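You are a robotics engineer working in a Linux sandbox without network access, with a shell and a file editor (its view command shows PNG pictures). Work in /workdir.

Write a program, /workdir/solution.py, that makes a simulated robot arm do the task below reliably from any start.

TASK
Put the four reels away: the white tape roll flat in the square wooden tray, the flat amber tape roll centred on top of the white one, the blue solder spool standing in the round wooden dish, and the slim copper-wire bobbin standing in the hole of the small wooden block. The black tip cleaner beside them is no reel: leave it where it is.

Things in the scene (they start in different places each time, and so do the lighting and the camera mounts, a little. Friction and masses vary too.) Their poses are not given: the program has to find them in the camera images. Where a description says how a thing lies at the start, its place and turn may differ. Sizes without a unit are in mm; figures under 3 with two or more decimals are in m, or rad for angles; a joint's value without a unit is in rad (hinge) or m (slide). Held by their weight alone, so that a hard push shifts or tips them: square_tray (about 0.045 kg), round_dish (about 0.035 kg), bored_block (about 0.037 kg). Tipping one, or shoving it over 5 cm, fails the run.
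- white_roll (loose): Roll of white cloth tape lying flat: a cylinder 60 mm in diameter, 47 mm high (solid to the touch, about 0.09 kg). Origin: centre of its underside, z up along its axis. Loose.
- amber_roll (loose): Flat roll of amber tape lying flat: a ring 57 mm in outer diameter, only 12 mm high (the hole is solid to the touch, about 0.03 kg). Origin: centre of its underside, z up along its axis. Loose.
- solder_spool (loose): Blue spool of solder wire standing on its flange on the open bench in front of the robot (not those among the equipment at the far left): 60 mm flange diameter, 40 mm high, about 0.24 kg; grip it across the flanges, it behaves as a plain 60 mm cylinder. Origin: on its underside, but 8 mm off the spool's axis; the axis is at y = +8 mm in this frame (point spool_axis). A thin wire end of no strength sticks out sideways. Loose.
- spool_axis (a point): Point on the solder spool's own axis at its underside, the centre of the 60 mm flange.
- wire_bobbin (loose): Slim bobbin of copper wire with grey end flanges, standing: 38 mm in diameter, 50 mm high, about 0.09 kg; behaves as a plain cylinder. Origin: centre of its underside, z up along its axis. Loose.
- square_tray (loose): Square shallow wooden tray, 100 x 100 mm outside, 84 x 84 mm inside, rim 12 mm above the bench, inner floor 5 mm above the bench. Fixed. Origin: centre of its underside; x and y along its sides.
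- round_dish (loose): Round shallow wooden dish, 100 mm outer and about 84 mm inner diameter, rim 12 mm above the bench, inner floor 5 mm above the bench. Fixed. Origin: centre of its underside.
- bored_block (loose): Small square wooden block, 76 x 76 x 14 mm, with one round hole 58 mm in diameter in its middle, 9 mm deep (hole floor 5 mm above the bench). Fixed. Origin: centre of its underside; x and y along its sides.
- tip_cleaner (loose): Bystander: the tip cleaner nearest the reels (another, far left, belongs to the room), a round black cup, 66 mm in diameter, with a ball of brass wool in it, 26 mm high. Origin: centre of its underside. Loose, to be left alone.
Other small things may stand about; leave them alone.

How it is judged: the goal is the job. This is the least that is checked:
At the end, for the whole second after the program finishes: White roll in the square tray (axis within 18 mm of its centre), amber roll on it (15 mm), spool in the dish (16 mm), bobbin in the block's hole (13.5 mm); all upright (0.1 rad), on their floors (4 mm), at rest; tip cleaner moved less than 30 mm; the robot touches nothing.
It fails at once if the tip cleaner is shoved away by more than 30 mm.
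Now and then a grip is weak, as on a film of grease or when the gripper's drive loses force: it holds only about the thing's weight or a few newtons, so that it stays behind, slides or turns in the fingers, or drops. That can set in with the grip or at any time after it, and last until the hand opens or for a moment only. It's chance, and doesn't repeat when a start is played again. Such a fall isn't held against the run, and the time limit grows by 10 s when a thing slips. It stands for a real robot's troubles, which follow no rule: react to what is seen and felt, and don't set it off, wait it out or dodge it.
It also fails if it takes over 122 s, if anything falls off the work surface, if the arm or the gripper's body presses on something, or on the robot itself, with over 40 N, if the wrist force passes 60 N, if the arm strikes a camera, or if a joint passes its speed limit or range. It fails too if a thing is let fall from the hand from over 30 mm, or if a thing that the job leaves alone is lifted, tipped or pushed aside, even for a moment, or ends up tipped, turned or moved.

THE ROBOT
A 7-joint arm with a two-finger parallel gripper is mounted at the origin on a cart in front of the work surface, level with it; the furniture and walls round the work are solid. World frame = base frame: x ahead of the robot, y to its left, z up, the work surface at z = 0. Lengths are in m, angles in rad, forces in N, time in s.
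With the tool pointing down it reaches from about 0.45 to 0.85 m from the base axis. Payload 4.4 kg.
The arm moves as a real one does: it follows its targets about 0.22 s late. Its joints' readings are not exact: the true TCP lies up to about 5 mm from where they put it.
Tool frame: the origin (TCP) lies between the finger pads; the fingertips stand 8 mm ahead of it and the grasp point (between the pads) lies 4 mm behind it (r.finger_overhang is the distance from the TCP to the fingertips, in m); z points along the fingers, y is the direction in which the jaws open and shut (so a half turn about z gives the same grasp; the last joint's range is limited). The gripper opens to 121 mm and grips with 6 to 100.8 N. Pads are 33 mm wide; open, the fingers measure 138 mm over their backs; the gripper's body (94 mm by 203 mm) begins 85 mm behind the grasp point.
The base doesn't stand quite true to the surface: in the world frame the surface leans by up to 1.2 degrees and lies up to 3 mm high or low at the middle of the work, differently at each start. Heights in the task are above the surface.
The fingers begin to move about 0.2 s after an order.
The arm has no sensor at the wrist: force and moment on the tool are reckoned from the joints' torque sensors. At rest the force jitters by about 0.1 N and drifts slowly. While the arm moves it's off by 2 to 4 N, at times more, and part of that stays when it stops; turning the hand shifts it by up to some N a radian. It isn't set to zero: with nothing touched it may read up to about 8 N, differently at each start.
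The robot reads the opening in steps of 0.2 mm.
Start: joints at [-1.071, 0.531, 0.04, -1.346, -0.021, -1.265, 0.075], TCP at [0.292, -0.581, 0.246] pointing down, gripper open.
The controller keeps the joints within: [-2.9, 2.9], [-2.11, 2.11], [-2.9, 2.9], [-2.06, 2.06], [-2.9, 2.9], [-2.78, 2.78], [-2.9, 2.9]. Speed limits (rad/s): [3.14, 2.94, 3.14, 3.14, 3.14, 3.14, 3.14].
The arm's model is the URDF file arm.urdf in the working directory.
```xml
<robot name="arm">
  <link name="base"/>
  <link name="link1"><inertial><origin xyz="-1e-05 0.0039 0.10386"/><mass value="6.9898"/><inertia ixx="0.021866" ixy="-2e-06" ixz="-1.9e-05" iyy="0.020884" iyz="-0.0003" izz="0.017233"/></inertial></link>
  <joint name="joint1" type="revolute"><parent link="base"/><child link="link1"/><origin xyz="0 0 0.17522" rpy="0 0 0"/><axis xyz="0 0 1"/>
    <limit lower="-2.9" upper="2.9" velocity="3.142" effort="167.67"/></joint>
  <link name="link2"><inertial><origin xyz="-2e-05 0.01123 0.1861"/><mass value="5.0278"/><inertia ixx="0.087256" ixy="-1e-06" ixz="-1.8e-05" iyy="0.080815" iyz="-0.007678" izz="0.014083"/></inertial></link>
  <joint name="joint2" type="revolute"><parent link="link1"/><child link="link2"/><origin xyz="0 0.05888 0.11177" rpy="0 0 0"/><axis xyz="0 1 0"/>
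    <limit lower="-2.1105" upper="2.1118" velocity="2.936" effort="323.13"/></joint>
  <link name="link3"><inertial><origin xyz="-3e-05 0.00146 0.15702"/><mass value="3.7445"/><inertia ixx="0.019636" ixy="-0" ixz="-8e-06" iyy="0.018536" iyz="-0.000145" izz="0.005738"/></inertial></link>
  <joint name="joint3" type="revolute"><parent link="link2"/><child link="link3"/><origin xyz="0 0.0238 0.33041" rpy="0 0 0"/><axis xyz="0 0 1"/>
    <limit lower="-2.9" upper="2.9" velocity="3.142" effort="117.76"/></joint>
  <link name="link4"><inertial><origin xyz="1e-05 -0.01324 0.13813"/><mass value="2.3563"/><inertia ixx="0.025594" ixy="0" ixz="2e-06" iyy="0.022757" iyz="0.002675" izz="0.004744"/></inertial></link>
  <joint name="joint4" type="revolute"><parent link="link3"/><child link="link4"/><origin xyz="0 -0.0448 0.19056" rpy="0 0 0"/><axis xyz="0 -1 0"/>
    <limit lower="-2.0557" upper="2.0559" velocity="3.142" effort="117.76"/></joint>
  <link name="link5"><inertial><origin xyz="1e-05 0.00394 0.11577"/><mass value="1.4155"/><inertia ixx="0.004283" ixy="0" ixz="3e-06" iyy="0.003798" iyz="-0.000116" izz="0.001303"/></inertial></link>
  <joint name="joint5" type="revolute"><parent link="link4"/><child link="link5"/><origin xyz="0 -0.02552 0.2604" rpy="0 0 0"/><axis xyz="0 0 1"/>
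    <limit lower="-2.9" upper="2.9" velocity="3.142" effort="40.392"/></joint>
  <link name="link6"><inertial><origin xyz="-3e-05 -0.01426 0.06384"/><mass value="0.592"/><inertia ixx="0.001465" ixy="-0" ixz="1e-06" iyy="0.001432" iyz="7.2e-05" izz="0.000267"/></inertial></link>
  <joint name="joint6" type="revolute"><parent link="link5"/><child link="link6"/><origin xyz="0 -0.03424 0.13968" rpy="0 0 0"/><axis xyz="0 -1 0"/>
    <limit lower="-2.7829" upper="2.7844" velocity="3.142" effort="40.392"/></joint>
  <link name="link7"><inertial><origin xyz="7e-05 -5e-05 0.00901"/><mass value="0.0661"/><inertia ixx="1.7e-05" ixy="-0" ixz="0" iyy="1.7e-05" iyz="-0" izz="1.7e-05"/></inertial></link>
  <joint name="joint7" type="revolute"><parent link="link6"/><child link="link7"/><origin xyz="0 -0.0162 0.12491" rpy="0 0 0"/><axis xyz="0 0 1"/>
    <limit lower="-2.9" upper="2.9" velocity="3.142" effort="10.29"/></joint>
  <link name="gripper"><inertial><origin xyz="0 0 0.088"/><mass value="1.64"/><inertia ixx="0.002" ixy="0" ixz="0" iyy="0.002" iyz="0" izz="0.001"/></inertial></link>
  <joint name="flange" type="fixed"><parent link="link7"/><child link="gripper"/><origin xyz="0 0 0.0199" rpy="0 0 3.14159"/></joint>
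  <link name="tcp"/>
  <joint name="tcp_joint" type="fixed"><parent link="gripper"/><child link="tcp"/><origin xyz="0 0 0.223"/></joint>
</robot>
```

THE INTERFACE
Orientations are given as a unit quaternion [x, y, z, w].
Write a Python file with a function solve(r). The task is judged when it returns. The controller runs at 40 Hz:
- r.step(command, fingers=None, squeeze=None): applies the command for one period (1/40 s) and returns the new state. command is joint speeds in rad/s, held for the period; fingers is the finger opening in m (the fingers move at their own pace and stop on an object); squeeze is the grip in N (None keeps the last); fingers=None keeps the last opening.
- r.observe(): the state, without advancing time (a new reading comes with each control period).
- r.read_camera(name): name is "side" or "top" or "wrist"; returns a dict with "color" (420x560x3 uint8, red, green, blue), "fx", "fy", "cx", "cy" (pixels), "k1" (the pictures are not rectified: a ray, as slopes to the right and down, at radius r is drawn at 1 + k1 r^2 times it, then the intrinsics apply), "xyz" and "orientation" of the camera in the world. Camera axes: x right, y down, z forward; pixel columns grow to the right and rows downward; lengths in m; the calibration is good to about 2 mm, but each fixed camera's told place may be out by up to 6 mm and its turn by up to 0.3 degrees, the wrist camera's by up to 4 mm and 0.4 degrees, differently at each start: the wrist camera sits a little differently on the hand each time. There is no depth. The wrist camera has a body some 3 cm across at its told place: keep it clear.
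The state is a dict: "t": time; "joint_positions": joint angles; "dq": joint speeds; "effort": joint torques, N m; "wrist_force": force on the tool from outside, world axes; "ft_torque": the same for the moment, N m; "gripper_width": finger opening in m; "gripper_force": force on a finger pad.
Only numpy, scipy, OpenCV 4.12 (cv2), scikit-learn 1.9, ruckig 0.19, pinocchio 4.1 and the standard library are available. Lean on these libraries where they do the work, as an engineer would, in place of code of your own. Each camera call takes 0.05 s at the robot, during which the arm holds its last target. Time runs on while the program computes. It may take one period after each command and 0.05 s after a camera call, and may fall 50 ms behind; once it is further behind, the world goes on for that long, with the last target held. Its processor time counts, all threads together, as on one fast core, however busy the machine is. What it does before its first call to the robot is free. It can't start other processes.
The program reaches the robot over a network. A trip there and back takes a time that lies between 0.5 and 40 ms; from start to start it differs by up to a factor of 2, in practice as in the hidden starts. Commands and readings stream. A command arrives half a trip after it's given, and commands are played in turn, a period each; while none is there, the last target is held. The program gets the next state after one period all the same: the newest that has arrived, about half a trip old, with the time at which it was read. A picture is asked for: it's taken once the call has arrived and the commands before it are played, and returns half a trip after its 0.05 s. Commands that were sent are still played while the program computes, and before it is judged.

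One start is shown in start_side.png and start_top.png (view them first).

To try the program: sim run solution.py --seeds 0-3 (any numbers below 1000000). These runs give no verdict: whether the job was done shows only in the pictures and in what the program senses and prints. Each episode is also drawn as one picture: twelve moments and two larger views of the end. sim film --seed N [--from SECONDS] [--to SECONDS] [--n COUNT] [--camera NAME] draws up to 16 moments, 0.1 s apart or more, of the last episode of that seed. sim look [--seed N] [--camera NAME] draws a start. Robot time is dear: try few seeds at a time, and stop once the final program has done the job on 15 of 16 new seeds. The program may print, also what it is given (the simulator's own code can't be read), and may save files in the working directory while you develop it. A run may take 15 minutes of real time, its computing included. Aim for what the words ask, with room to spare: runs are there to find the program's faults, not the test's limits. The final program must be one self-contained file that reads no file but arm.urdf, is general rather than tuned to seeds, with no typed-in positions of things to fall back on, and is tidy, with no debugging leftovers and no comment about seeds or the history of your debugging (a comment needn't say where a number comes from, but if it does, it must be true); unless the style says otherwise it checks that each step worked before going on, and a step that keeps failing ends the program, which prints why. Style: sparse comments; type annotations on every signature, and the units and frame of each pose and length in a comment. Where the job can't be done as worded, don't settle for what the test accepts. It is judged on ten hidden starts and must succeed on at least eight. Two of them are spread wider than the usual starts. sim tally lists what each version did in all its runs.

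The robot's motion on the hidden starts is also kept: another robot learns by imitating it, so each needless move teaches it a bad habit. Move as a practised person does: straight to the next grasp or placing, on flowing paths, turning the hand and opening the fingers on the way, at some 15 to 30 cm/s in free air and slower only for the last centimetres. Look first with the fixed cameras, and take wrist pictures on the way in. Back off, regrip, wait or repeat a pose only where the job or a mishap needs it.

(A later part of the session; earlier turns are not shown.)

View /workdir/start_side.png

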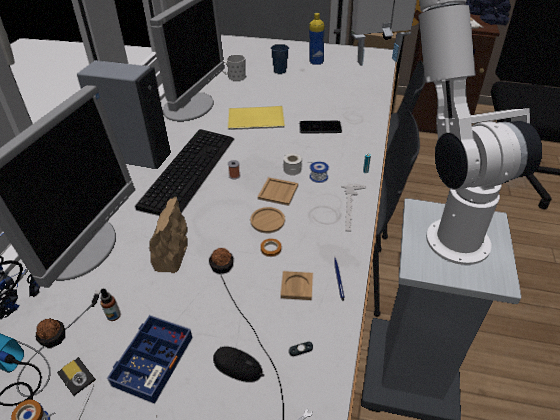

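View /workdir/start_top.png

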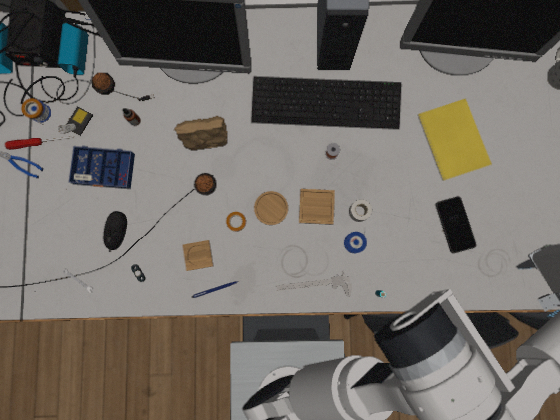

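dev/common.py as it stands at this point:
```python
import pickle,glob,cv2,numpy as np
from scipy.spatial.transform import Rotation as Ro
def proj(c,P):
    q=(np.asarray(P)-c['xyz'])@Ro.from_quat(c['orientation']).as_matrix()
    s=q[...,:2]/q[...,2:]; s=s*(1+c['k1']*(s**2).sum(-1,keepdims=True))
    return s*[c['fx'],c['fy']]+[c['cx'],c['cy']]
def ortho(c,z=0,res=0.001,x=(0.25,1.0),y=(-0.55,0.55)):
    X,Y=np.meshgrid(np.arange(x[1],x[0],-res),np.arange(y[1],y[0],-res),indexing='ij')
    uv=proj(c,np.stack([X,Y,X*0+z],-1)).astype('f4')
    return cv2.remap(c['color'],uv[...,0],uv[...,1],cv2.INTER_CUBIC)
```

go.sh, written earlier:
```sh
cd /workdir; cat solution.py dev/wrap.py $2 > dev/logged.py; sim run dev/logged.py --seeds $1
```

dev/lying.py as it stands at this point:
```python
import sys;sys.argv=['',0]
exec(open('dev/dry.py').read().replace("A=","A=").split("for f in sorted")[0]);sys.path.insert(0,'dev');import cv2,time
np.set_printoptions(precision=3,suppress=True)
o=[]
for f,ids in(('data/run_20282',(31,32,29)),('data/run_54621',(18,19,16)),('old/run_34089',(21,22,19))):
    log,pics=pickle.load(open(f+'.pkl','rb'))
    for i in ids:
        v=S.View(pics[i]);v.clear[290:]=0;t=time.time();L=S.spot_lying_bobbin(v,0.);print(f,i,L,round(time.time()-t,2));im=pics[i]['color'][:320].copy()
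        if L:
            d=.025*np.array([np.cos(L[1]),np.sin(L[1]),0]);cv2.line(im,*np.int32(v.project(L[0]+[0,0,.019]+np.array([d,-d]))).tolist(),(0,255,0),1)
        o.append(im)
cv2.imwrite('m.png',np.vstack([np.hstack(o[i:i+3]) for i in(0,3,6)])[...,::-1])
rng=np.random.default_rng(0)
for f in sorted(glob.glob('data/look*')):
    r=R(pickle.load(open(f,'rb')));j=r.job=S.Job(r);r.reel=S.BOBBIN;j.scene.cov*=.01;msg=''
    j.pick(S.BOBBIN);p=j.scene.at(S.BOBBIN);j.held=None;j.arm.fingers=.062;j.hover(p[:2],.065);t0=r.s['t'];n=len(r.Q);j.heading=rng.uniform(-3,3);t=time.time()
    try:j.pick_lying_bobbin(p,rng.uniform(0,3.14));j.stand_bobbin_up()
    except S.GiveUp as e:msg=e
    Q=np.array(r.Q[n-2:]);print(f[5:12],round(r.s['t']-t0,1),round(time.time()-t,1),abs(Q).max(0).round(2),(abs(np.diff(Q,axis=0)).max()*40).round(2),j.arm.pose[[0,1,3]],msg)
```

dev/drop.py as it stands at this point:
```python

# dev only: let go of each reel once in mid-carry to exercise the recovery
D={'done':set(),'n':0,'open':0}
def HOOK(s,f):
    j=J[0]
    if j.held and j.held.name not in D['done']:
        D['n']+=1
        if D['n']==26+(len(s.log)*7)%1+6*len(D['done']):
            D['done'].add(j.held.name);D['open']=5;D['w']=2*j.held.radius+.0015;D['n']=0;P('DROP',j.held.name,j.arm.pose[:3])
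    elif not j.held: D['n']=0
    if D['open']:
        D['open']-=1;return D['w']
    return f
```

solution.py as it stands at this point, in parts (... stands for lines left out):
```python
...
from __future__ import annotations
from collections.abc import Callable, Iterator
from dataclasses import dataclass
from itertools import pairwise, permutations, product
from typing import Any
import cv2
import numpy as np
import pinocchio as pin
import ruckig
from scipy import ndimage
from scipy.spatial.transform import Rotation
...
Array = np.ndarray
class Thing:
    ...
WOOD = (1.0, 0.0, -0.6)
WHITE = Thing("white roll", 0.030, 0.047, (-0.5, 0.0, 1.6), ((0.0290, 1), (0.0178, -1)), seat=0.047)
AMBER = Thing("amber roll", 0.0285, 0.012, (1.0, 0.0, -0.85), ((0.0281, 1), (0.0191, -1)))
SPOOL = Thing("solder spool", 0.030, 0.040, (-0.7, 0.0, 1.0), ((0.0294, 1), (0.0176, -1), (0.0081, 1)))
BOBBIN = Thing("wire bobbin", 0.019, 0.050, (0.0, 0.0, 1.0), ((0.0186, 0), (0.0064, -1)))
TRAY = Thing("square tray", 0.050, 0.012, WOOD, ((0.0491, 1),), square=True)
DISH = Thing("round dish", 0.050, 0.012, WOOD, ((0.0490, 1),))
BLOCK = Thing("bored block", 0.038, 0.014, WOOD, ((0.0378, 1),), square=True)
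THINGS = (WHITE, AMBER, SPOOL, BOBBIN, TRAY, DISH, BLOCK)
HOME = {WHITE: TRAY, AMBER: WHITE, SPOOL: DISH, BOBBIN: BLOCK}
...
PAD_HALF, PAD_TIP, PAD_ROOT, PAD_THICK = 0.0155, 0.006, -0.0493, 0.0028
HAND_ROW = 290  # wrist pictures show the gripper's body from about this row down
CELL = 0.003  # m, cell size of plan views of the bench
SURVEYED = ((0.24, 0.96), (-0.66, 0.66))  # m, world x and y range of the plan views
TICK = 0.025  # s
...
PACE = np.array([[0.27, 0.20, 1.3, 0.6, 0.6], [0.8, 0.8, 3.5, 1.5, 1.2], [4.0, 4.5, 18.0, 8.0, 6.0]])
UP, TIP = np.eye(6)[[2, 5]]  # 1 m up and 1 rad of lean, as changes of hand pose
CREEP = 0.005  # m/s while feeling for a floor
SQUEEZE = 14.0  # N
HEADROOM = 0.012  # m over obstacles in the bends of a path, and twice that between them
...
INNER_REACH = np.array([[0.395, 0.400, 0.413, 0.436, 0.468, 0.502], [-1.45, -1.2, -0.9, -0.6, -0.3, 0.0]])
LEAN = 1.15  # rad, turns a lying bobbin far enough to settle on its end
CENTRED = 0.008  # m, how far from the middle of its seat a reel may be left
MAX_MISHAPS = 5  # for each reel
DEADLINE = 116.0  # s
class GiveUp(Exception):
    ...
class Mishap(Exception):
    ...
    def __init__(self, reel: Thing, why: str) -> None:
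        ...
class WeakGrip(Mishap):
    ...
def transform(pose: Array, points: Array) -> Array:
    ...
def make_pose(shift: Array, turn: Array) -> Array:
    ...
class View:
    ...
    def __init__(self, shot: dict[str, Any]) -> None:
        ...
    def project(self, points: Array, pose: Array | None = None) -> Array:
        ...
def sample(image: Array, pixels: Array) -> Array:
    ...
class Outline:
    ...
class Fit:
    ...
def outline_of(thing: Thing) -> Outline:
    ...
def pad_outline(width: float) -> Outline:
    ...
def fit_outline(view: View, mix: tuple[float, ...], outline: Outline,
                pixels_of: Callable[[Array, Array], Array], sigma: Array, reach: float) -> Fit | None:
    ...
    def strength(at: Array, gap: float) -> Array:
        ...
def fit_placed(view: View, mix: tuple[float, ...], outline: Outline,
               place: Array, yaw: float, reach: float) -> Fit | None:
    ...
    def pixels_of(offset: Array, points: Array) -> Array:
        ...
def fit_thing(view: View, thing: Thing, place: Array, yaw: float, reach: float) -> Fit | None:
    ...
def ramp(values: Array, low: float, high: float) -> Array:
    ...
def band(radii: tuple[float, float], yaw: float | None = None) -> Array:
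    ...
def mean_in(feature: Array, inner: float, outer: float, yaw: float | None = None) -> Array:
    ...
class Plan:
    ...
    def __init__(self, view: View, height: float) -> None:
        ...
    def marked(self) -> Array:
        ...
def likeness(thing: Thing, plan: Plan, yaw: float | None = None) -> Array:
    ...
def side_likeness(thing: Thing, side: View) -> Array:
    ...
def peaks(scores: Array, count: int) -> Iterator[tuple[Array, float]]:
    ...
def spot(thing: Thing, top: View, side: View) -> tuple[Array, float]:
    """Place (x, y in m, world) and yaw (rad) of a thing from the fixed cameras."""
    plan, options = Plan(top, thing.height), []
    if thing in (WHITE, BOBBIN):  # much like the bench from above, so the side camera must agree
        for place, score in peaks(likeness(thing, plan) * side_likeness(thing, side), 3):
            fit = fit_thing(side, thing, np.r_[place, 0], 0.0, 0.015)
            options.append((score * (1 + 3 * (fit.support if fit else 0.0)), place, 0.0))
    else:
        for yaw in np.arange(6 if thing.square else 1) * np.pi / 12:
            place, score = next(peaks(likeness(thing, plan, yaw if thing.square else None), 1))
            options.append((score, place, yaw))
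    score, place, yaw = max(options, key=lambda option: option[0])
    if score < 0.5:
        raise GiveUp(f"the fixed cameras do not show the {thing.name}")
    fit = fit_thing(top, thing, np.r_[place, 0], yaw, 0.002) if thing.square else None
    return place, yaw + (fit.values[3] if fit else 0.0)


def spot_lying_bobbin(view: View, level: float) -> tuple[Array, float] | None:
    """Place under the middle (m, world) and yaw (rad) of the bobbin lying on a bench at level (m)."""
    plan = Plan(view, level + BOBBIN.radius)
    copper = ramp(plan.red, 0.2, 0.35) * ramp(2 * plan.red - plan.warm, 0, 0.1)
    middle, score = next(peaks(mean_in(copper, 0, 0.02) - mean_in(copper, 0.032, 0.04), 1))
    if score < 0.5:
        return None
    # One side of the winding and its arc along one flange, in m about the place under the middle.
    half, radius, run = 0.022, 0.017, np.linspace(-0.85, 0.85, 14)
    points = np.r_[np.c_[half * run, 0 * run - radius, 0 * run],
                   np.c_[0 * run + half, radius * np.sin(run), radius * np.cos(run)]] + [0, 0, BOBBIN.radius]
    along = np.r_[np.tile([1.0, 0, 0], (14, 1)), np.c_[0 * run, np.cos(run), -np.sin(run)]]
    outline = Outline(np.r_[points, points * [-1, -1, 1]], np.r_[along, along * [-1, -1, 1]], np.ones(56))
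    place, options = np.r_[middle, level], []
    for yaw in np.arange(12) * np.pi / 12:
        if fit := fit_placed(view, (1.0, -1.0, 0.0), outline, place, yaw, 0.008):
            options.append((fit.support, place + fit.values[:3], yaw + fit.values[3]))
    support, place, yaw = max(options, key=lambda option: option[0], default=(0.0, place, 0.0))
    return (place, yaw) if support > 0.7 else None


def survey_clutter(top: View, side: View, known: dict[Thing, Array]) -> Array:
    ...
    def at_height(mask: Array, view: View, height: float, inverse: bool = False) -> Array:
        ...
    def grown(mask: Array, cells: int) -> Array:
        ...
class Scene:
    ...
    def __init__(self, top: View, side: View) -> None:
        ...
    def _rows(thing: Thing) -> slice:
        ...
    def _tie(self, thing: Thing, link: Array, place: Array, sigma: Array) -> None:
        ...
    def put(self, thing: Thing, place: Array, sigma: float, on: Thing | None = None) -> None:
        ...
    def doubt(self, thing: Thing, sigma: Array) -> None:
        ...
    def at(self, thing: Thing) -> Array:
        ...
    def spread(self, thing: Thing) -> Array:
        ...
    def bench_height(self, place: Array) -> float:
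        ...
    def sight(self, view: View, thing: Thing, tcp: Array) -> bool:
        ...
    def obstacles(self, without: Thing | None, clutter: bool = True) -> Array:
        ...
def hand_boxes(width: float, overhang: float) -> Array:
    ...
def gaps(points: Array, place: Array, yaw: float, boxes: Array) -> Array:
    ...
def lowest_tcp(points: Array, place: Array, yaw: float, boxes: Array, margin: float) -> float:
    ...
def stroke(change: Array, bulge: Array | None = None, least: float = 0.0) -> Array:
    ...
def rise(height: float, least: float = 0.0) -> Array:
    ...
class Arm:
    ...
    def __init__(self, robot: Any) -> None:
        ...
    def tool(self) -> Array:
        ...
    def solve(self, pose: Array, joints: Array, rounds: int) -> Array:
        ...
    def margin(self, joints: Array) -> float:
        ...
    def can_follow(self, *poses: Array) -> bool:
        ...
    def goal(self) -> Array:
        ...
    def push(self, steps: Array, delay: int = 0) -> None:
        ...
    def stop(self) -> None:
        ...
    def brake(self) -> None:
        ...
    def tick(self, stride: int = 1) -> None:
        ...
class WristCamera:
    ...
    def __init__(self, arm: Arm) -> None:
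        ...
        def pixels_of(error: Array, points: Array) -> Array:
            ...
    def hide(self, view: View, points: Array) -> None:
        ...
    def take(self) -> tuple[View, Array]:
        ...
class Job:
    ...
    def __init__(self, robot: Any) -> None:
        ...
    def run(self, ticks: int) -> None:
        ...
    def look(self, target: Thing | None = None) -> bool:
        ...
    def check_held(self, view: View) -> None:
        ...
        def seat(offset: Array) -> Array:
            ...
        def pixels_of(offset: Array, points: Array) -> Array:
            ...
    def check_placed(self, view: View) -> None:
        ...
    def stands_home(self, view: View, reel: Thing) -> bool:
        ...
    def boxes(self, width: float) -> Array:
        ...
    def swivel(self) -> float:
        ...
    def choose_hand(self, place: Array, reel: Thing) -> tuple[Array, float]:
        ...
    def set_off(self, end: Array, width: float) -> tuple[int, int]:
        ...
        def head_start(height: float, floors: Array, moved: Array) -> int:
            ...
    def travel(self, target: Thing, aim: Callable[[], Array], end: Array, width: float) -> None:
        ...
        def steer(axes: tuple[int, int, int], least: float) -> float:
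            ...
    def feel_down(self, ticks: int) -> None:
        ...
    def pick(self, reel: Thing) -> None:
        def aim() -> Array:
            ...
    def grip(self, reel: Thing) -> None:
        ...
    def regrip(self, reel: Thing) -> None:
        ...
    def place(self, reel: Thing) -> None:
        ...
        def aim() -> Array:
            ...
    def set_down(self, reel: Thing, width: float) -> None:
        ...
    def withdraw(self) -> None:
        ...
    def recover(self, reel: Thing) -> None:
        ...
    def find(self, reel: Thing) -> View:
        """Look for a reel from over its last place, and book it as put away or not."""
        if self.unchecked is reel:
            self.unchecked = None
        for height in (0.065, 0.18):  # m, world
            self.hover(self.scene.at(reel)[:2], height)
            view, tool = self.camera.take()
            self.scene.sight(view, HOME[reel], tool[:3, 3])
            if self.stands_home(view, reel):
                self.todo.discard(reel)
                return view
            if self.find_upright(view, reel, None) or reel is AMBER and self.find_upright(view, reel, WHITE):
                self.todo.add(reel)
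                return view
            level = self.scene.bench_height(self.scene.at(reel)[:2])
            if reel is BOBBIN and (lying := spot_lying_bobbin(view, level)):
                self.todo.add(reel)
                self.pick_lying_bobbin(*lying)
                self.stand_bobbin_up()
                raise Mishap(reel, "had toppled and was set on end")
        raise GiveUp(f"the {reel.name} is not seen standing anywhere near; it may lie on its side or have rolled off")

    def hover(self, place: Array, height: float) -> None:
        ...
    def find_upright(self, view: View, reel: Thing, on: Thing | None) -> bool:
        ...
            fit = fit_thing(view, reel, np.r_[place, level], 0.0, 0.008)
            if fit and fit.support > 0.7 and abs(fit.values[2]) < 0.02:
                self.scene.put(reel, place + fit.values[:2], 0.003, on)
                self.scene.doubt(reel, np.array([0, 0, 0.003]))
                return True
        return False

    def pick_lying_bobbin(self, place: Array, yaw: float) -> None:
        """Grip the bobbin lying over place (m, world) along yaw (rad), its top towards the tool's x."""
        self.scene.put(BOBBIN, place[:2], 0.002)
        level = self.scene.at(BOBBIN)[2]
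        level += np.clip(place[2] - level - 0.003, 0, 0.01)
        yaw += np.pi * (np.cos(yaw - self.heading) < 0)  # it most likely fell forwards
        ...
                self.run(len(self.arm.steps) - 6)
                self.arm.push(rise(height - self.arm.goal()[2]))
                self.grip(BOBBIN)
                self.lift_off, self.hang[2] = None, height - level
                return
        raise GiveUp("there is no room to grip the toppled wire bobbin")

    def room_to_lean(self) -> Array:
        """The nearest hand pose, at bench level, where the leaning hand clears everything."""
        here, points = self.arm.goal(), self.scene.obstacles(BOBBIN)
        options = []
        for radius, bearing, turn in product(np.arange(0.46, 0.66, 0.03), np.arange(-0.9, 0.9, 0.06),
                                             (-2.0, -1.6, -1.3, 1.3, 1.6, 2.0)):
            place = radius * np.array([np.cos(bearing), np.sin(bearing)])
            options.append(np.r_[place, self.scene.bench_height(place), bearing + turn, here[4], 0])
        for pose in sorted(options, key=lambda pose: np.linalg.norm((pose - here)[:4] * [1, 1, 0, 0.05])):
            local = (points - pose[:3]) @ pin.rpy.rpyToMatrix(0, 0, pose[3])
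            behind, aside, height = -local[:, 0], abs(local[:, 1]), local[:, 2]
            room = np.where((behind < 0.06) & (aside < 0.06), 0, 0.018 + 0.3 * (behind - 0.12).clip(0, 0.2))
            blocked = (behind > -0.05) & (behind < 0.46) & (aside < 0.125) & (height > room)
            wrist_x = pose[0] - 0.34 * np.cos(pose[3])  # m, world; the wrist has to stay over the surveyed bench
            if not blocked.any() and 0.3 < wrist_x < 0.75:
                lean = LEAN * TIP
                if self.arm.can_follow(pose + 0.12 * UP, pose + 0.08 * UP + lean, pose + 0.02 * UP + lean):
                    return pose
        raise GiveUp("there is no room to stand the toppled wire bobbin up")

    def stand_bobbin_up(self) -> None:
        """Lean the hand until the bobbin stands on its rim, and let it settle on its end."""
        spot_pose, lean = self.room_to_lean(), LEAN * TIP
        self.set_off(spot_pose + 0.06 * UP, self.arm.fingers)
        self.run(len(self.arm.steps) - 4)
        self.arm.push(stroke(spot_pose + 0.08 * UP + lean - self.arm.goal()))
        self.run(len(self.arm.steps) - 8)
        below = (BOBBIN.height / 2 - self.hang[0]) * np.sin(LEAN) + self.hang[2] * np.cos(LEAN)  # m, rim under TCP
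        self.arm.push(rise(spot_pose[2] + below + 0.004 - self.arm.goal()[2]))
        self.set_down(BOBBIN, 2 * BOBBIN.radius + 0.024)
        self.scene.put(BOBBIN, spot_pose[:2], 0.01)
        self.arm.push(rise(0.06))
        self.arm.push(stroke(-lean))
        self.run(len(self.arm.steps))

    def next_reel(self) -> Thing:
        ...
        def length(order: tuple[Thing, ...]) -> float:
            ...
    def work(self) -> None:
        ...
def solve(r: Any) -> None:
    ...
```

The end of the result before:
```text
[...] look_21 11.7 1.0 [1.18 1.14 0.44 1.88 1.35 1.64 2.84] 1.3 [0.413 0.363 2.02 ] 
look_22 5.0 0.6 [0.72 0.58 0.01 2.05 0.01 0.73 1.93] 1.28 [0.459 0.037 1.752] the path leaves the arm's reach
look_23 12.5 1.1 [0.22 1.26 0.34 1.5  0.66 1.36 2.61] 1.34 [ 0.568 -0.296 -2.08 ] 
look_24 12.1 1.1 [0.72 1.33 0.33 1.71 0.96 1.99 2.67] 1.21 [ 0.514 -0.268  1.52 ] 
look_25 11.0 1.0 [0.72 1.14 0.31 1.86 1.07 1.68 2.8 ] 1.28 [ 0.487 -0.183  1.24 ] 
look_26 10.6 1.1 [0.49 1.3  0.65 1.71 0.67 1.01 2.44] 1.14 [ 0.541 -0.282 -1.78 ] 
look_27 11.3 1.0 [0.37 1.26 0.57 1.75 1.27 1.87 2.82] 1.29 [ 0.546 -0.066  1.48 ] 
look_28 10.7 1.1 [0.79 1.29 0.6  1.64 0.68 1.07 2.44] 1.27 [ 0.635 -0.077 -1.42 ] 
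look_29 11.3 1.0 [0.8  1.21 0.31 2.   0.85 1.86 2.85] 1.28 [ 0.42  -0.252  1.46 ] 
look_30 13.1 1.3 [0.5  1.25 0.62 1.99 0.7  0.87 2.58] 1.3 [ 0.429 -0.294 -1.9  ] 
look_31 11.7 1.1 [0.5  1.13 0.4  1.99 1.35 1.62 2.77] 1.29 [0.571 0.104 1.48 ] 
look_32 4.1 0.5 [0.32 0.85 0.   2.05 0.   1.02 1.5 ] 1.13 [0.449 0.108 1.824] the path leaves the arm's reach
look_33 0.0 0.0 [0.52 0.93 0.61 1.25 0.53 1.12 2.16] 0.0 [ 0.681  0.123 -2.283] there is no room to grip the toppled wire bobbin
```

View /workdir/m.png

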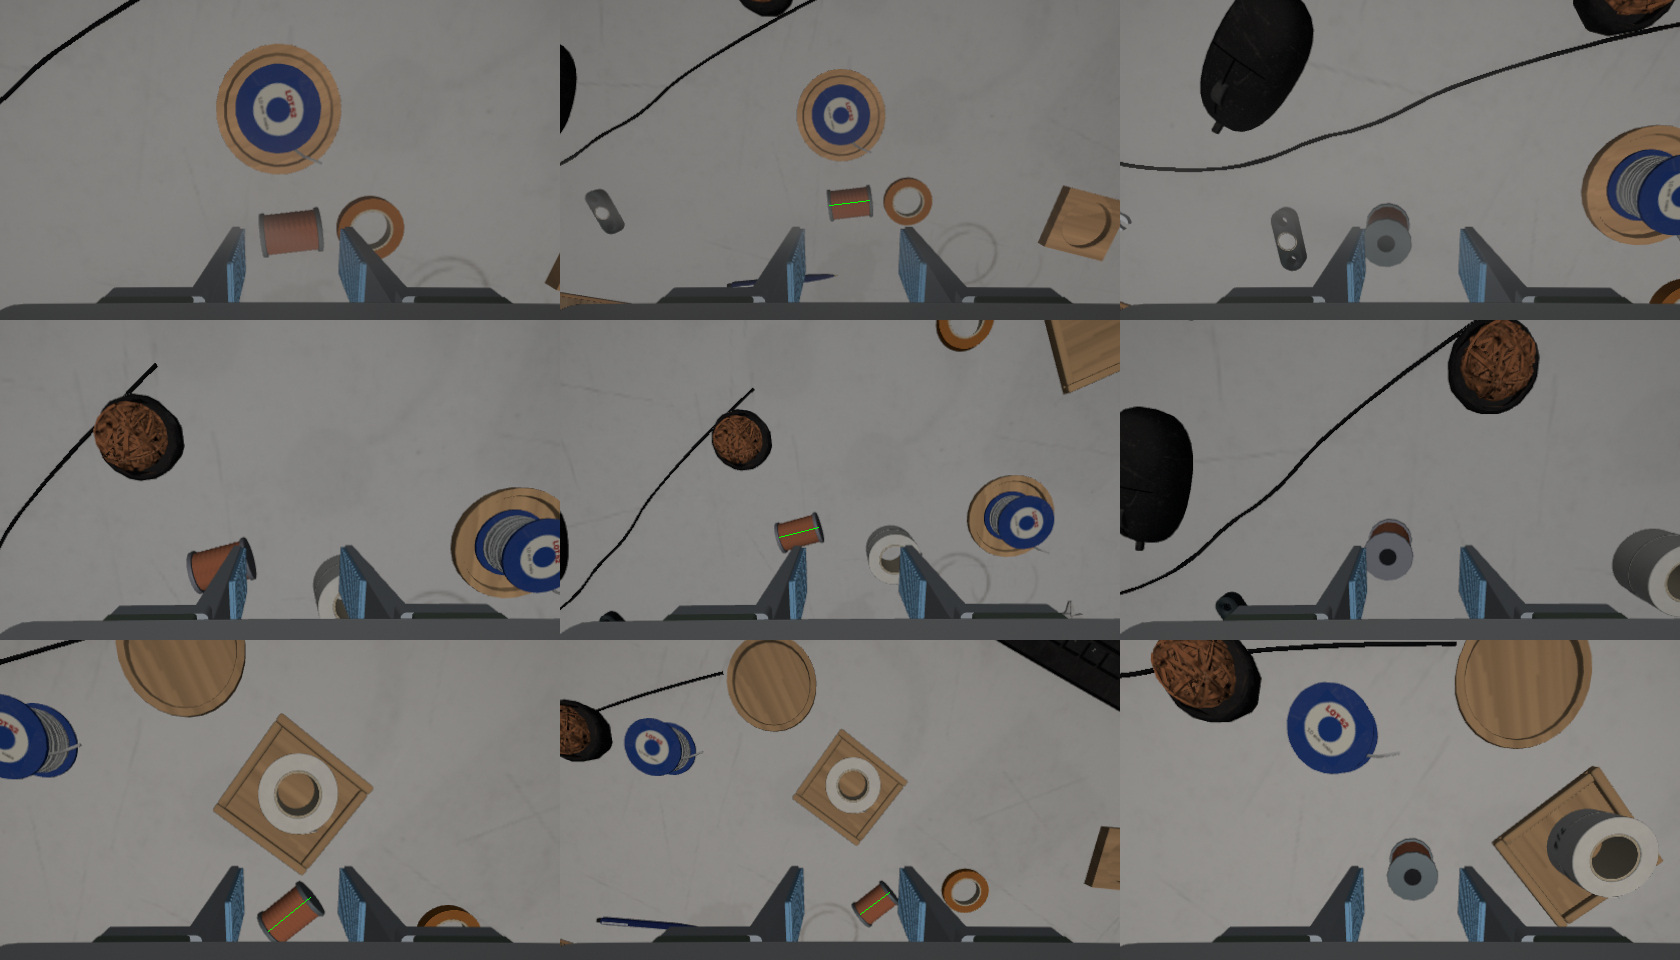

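```bash
cd /workdir; export OPENBLAS_NUM_THREADS=1; python3 - <<'E'
s=open('solution.py').read()
def rep(a,b,n=1):
    global s
    assert s.count(a)==n,(s.count(a),a)
    s=s.replace(a,b)
rep('''            options.append(np.r_[place, self.scene.bench_height(place), bearing + turn, here[4], 0])
''','''            swivel = min(here[4], np.interp(radius, *INNER_REACH))
            options.append(np.r_[place, self.scene.bench_height(place), bearing + turn, swivel, 0])
''')
rep("(-2.0, -1.6, -1.3, 1.3, 1.6, 2.0)","(-2.2, -1.9, -1.6, -1.3, 1.0, 1.3, 1.6, 1.9)")
rep("can_follow(pose + 0.12 * UP, pose","can_follow(pose + 0.06 * UP, pose")
rep("np.arange(0.46, 0.66, 0.03)","np.arange(0.43, 0.68, 0.03)")
open('solution.py','w').write(s)
import sys,types;sys.path.insert(0,'dev')
from common import *
for h,r in((.022,.017),(.021,.017),(.021,.016),(.022,.016),(.0205,.0165),(.0215,.0165)):
    S=types.ModuleType('S');sys.modules['S']=S;exec(s.replace("0.022, 0.017, np",f"{h}, {r}, np").replace("return (place, yaw) if support > 0.7 else None","return (place[2]*1e3).round(1),round(support,2)").replace("score < 0.5:\n        return None","score<0:\n        pass\n    print(round(score,2),end=' ')"),S.__dict__)
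    print(h,r,end=': ')
    for f,ids in(('data/run_20282',(31,32)),('data/run_54621',(19,)),('old/run_34089',(21,22))):
        log,pics=pickle.load(open(f+'.pkl','rb'))
        for i in ids:
            v=S.View(pics[i]);v.clear[290:]=0;print(*S.spot_lying_bobbin(v,0.),end=' | ')
    print()
E
```

```text
0.022 0.017: 0.64 -10.3 0.64 | 0.83 -16.5 1.0 | 0.89 -21.8 0.95 | 0.88 10.0 0.9 | 0.94 -13.7 0.98 | 
0.021 0.017: 0.64 -0.6 1.0 | 0.83 -0.4 1.0 | 0.89 -5.7 0.95 | 0.88 4.2 0.98 | 0.94 0.1 1.0 | 
0.021 0.016: 0.64 0.9 0.75 | 0.83 0.0 1.0 | 0.89 -5.2 0.95 | 0.88 3.9 0.66 | 0.94 0.9 0.75 | 
0.022 0.016: 0.64 -10.9 0.75 | 0.83 -14.6 0.73 | 0.89 -19.9 0.88 | 0.88 6.0 0.61 | 0.94 -13.7 0.68 | 
0.0205 0.0165: 0.64 6.4 0.98 | 0.83 8.0 1.0 | 0.89 2.9 0.95 | 0.88 11.3 0.9 | 0.94 8.2 1.0 | 
0.0215 0.0165: 0.64 -4.9 0.59 | 0.83 -8.4 1.0 | 0.89 -13.5 0.95 | 0.88 16.8 0.9 | 0.94 -6.7 0.77 |
```

```bash
cd /workdir; export OPENBLAS_NUM_THREADS=1; sed -i 's/half, radius, run = 0.022,/half, radius, run = 0.021,/' solution.py; python3 dev/lying.py | tail -24 | cut -c1-140
mv data/run_* old/; sed -i "s/D={'done':set()/D={'done':{'white roll','solder spool','amber roll'}/; s/==26+.*:/==34:/" dev/drop.py
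cat >> dev/wrap.py <<'E'
trace('pick_lying_bobbin',lambda s,a,o:(a[0],a[1],s.hang,s.arm.state['gripper_width']))
trace('room_to_lean',lambda s,a,o:(o,))
E
sh dev/go.sh 106-107 dev/drop.py; grep -hE "DROP|place|stands|find|lying|room|feel" data/run_*.txt | grep -A12 DROP
```

```text
look_10 11.0 1.0 [0.36 1.2  0.65 1.77 1.73 1.71 2.79] 1.29 [ 0.6   -0.109  0.82 ] 
look_11 12.9 1.2 [0.9  1.31 0.68 2.01 0.54 1.04 2.78] 1.67 [ 0.418 -0.102 -1.84 ] 
look_12 13.1 1.2 [0.38 1.   0.01 2.01 1.1  1.34 2.79] 1.32 [0.497 0.154 1.6  ] 
look_13 10.7 1.1 [0.61 1.32 0.71 1.92 0.76 0.91 2.45] 1.32 [ 0.446 -0.267 -1.84 ] 
look_14 10.9 1.0 [0.44 0.97 0.   1.93 1.4  1.19 2.85] 1.27 [0.571 0.104 1.18 ] 
look_15 12.9 1.3 [0.61 1.1  0.24 1.95 0.69 1.27 2.86] 1.29 [ 0.482 -0.088 -1.78 ] 
look_16 12.6 1.1 [0.42 1.35 0.68 1.54 0.69 1.11 2.35] 1.45 [ 0.594 -0.309 -1.78 ] 
look_17 11.4 1.1 [0.6  1.15 0.35 1.91 1.09 1.71 2.82] 1.32 [0.505 0.124 1.84 ] 
look_18 13.9 1.4 [1.36 1.35 0.72 1.83 0.77 1.08 2.33] 1.3 [ 0.468  0.145 -1.3  ] 
look_19 13.0 1.2 [0.64 1.27 0.76 1.69 1.82 1.79 2.71] 1.31 [0.635 0.077 1.12 ] 
look_20 11.6 1.1 [1.26 1.33 0.58 1.99 0.66 1.4  2.44] 1.14 [ 0.447  0.2   -1.48 ] 
look_21 11.7 1.0 [1.18 1.14 0.44 1.88 1.35 1.64 2.84] 1.3 [0.413 0.363 2.02 ] 
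look_22 13.5 1.4 [0.84 1.31 0.68 2.   0.54 1.04 2.41] 1.29 [ 0.411 -0.127 -1.9  ] 
look_23 12.5 1.1 [0.22 1.26 0.34 1.5  0.66 1.36 2.61] 1.34 [ 0.568 -0.296 -2.08 ] 
look_24 12.1 1.2 [0.74 1.3  0.33 1.71 1.   1.93 2.67] 1.21 [ 0.514 -0.268  1.42 ] 
look_25 11.0 1.0 [0.72 1.14 0.31 1.86 1.07 1.68 2.8 ] 1.28 [ 0.487 -0.183  1.24 ] 
look_26 10.6 1.0 [0.49 1.3  0.65 1.71 0.67 1.01 2.44] 1.14 [ 0.541 -0.282 -1.78 ] 
look_27 11.3 1.0 [0.37 1.26 0.57 1.75 1.27 1.87 2.82] 1.29 [ 0.546 -0.066  1.48 ] 
look_28 10.7 1.0 [0.79 1.29 0.6  1.64 0.68 1.07 2.44] 1.27 [ 0.635 -0.077 -1.42 ] 
look_29 11.2 1.1 [0.83 1.19 0.31 2.   0.9  1.81 2.84] 1.28 [ 0.42  -0.252  1.36 ] 
look_30 13.1 1.5 [0.5  1.25 0.62 1.99 0.7  0.87 2.58] 1.3 [ 0.429 -0.294 -1.9  ] 
look_31 12.9 1.2 [1.02 1.31 0.68 1.99 0.54 1.04 2.41] 1.29 [ 0.427 -0.051 -1.72 ] 
look_32 11.2 1.1 [1.02 1.2  0.38 1.97 0.39 1.41 2.62] 1.27 [ 0.447  0.109 -1.66 ] 
look_33 0.0 0.0 [0.52 0.93 0.61 1.25 0.53 1.12 2.16] 0.0 [ 0.681  0.123 -2.283] there is no room to grip the toppled wire bobbin
seed 106: ran (45.04 s, 0.8 s of it while the program computed)
  peaks (forces smoothed over 0.04 s; joint_speed as a share of its limit): {'wrist_N': 13.61, 'joint_speed': 0.45}
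  printed:
    16.2 s, wire bobbin: slipped out of the fingers
    29.9 s, wire bobbin: had toppled and was set on end
    All four reels are put away.
    key 20282
seed 107: ran (27.25 s, 1.3 s of it while the program computed)
  peaks (forces smoothed over 0.04 s; joint_speed as a share of its limit): {'wrist_N': 15.61, 'joint_speed': 0.44}
  printed:
    10.9 s, wire bobbin: slipped out of the fingers
    23.8 s, wire bobbin: had toppled and was set on end
    Stopped: the wire bobbin is not seen standing anywhere near; it may lie on its side or have rolled off.
    key 54621
seed 106 drawn, picture: /workdir/pics/film_27_106.png
seed 107 drawn, picture: /workdir/pics/film_27_107.png
2 run
15.75 p18 DROP wire bobbin [410.3 236.   66.6]
17.27 p19 stands_home wire bobbin False nofit
17.27 p19 find_upright wire bobbin False nofit [420.2 165.4   0.9]
19.68 p19 feel_down None [428.7 154.5  34.2]
19.98 p19 feel_down None [429.3 154.7  25.1]
20.18 p19 pick_lying_bobbin [426.3 159.7  -0.9] 1.9663404397348496 [-5.7  0.  23. ] 0.03776
20.32 p19 room_to_lean [ 5.460e+02  6.580e+01  8.000e-01  1.720e+03 -6.268e+02  0.000e+00]
26.97 p19 feel_down None [546.6  65.8  40.7]
30.53 p20 stands_home wire bobbin False nofit
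30.53 p20 find_upright wire bobbin True [-1.3  0.5 -0.5  0. ] 0.96 [544.7  48.5   0.6]
30.53 p20 stands_home solder spool True [0.1 1.1 0.8 0. ] 1.0
32.65 p23 feel_down None [544.8  48.5  34.9]
32.95 p23 feel_down None [545.6  48.5  26.2]
--
10.47 p12 DROP wire bobbin [463.4 166.6  97.4]
11.91 p13 stands_home wire bobbin False nofit
11.91 p13 find_upright wire bobbin False nofit [4.82e+02 9.63e+01 1.00e-01]
14.32 p13 feel_down None [475.2 149.6  23.7]
14.62 p13 feel_down None [476.2 149.8  15.9]
14.80 p13 pick_lying_bobbin [4.754e+02 1.553e+02 2.000e-01] 1.6125239493373527 [-5.4  0.  15. ] 0.03776
14.94 p13 room_to_lean [ 4.044e+02 -2.767e+02  1.800e+00 -2.800e+03 -6.121e+02  0.000e+00]
20.97 p13 feel_down None [ 404.9 -276.8   38.8]
24.48 p14 stands_home wire bobbin False nofit
24.48 p14 find_upright wire bobbin False [ 1.2  2.5 -2.5  0. ] 0.26 [ 404.4 -276.7    1.8]
25.78 p15 stands_home wire bobbin False nofit
25.84 p15 find_upright wire bobbin False [-6.1 -0.4 -1.3  0. ] 0.21 [ 404.4 -276.7    1.8]
```

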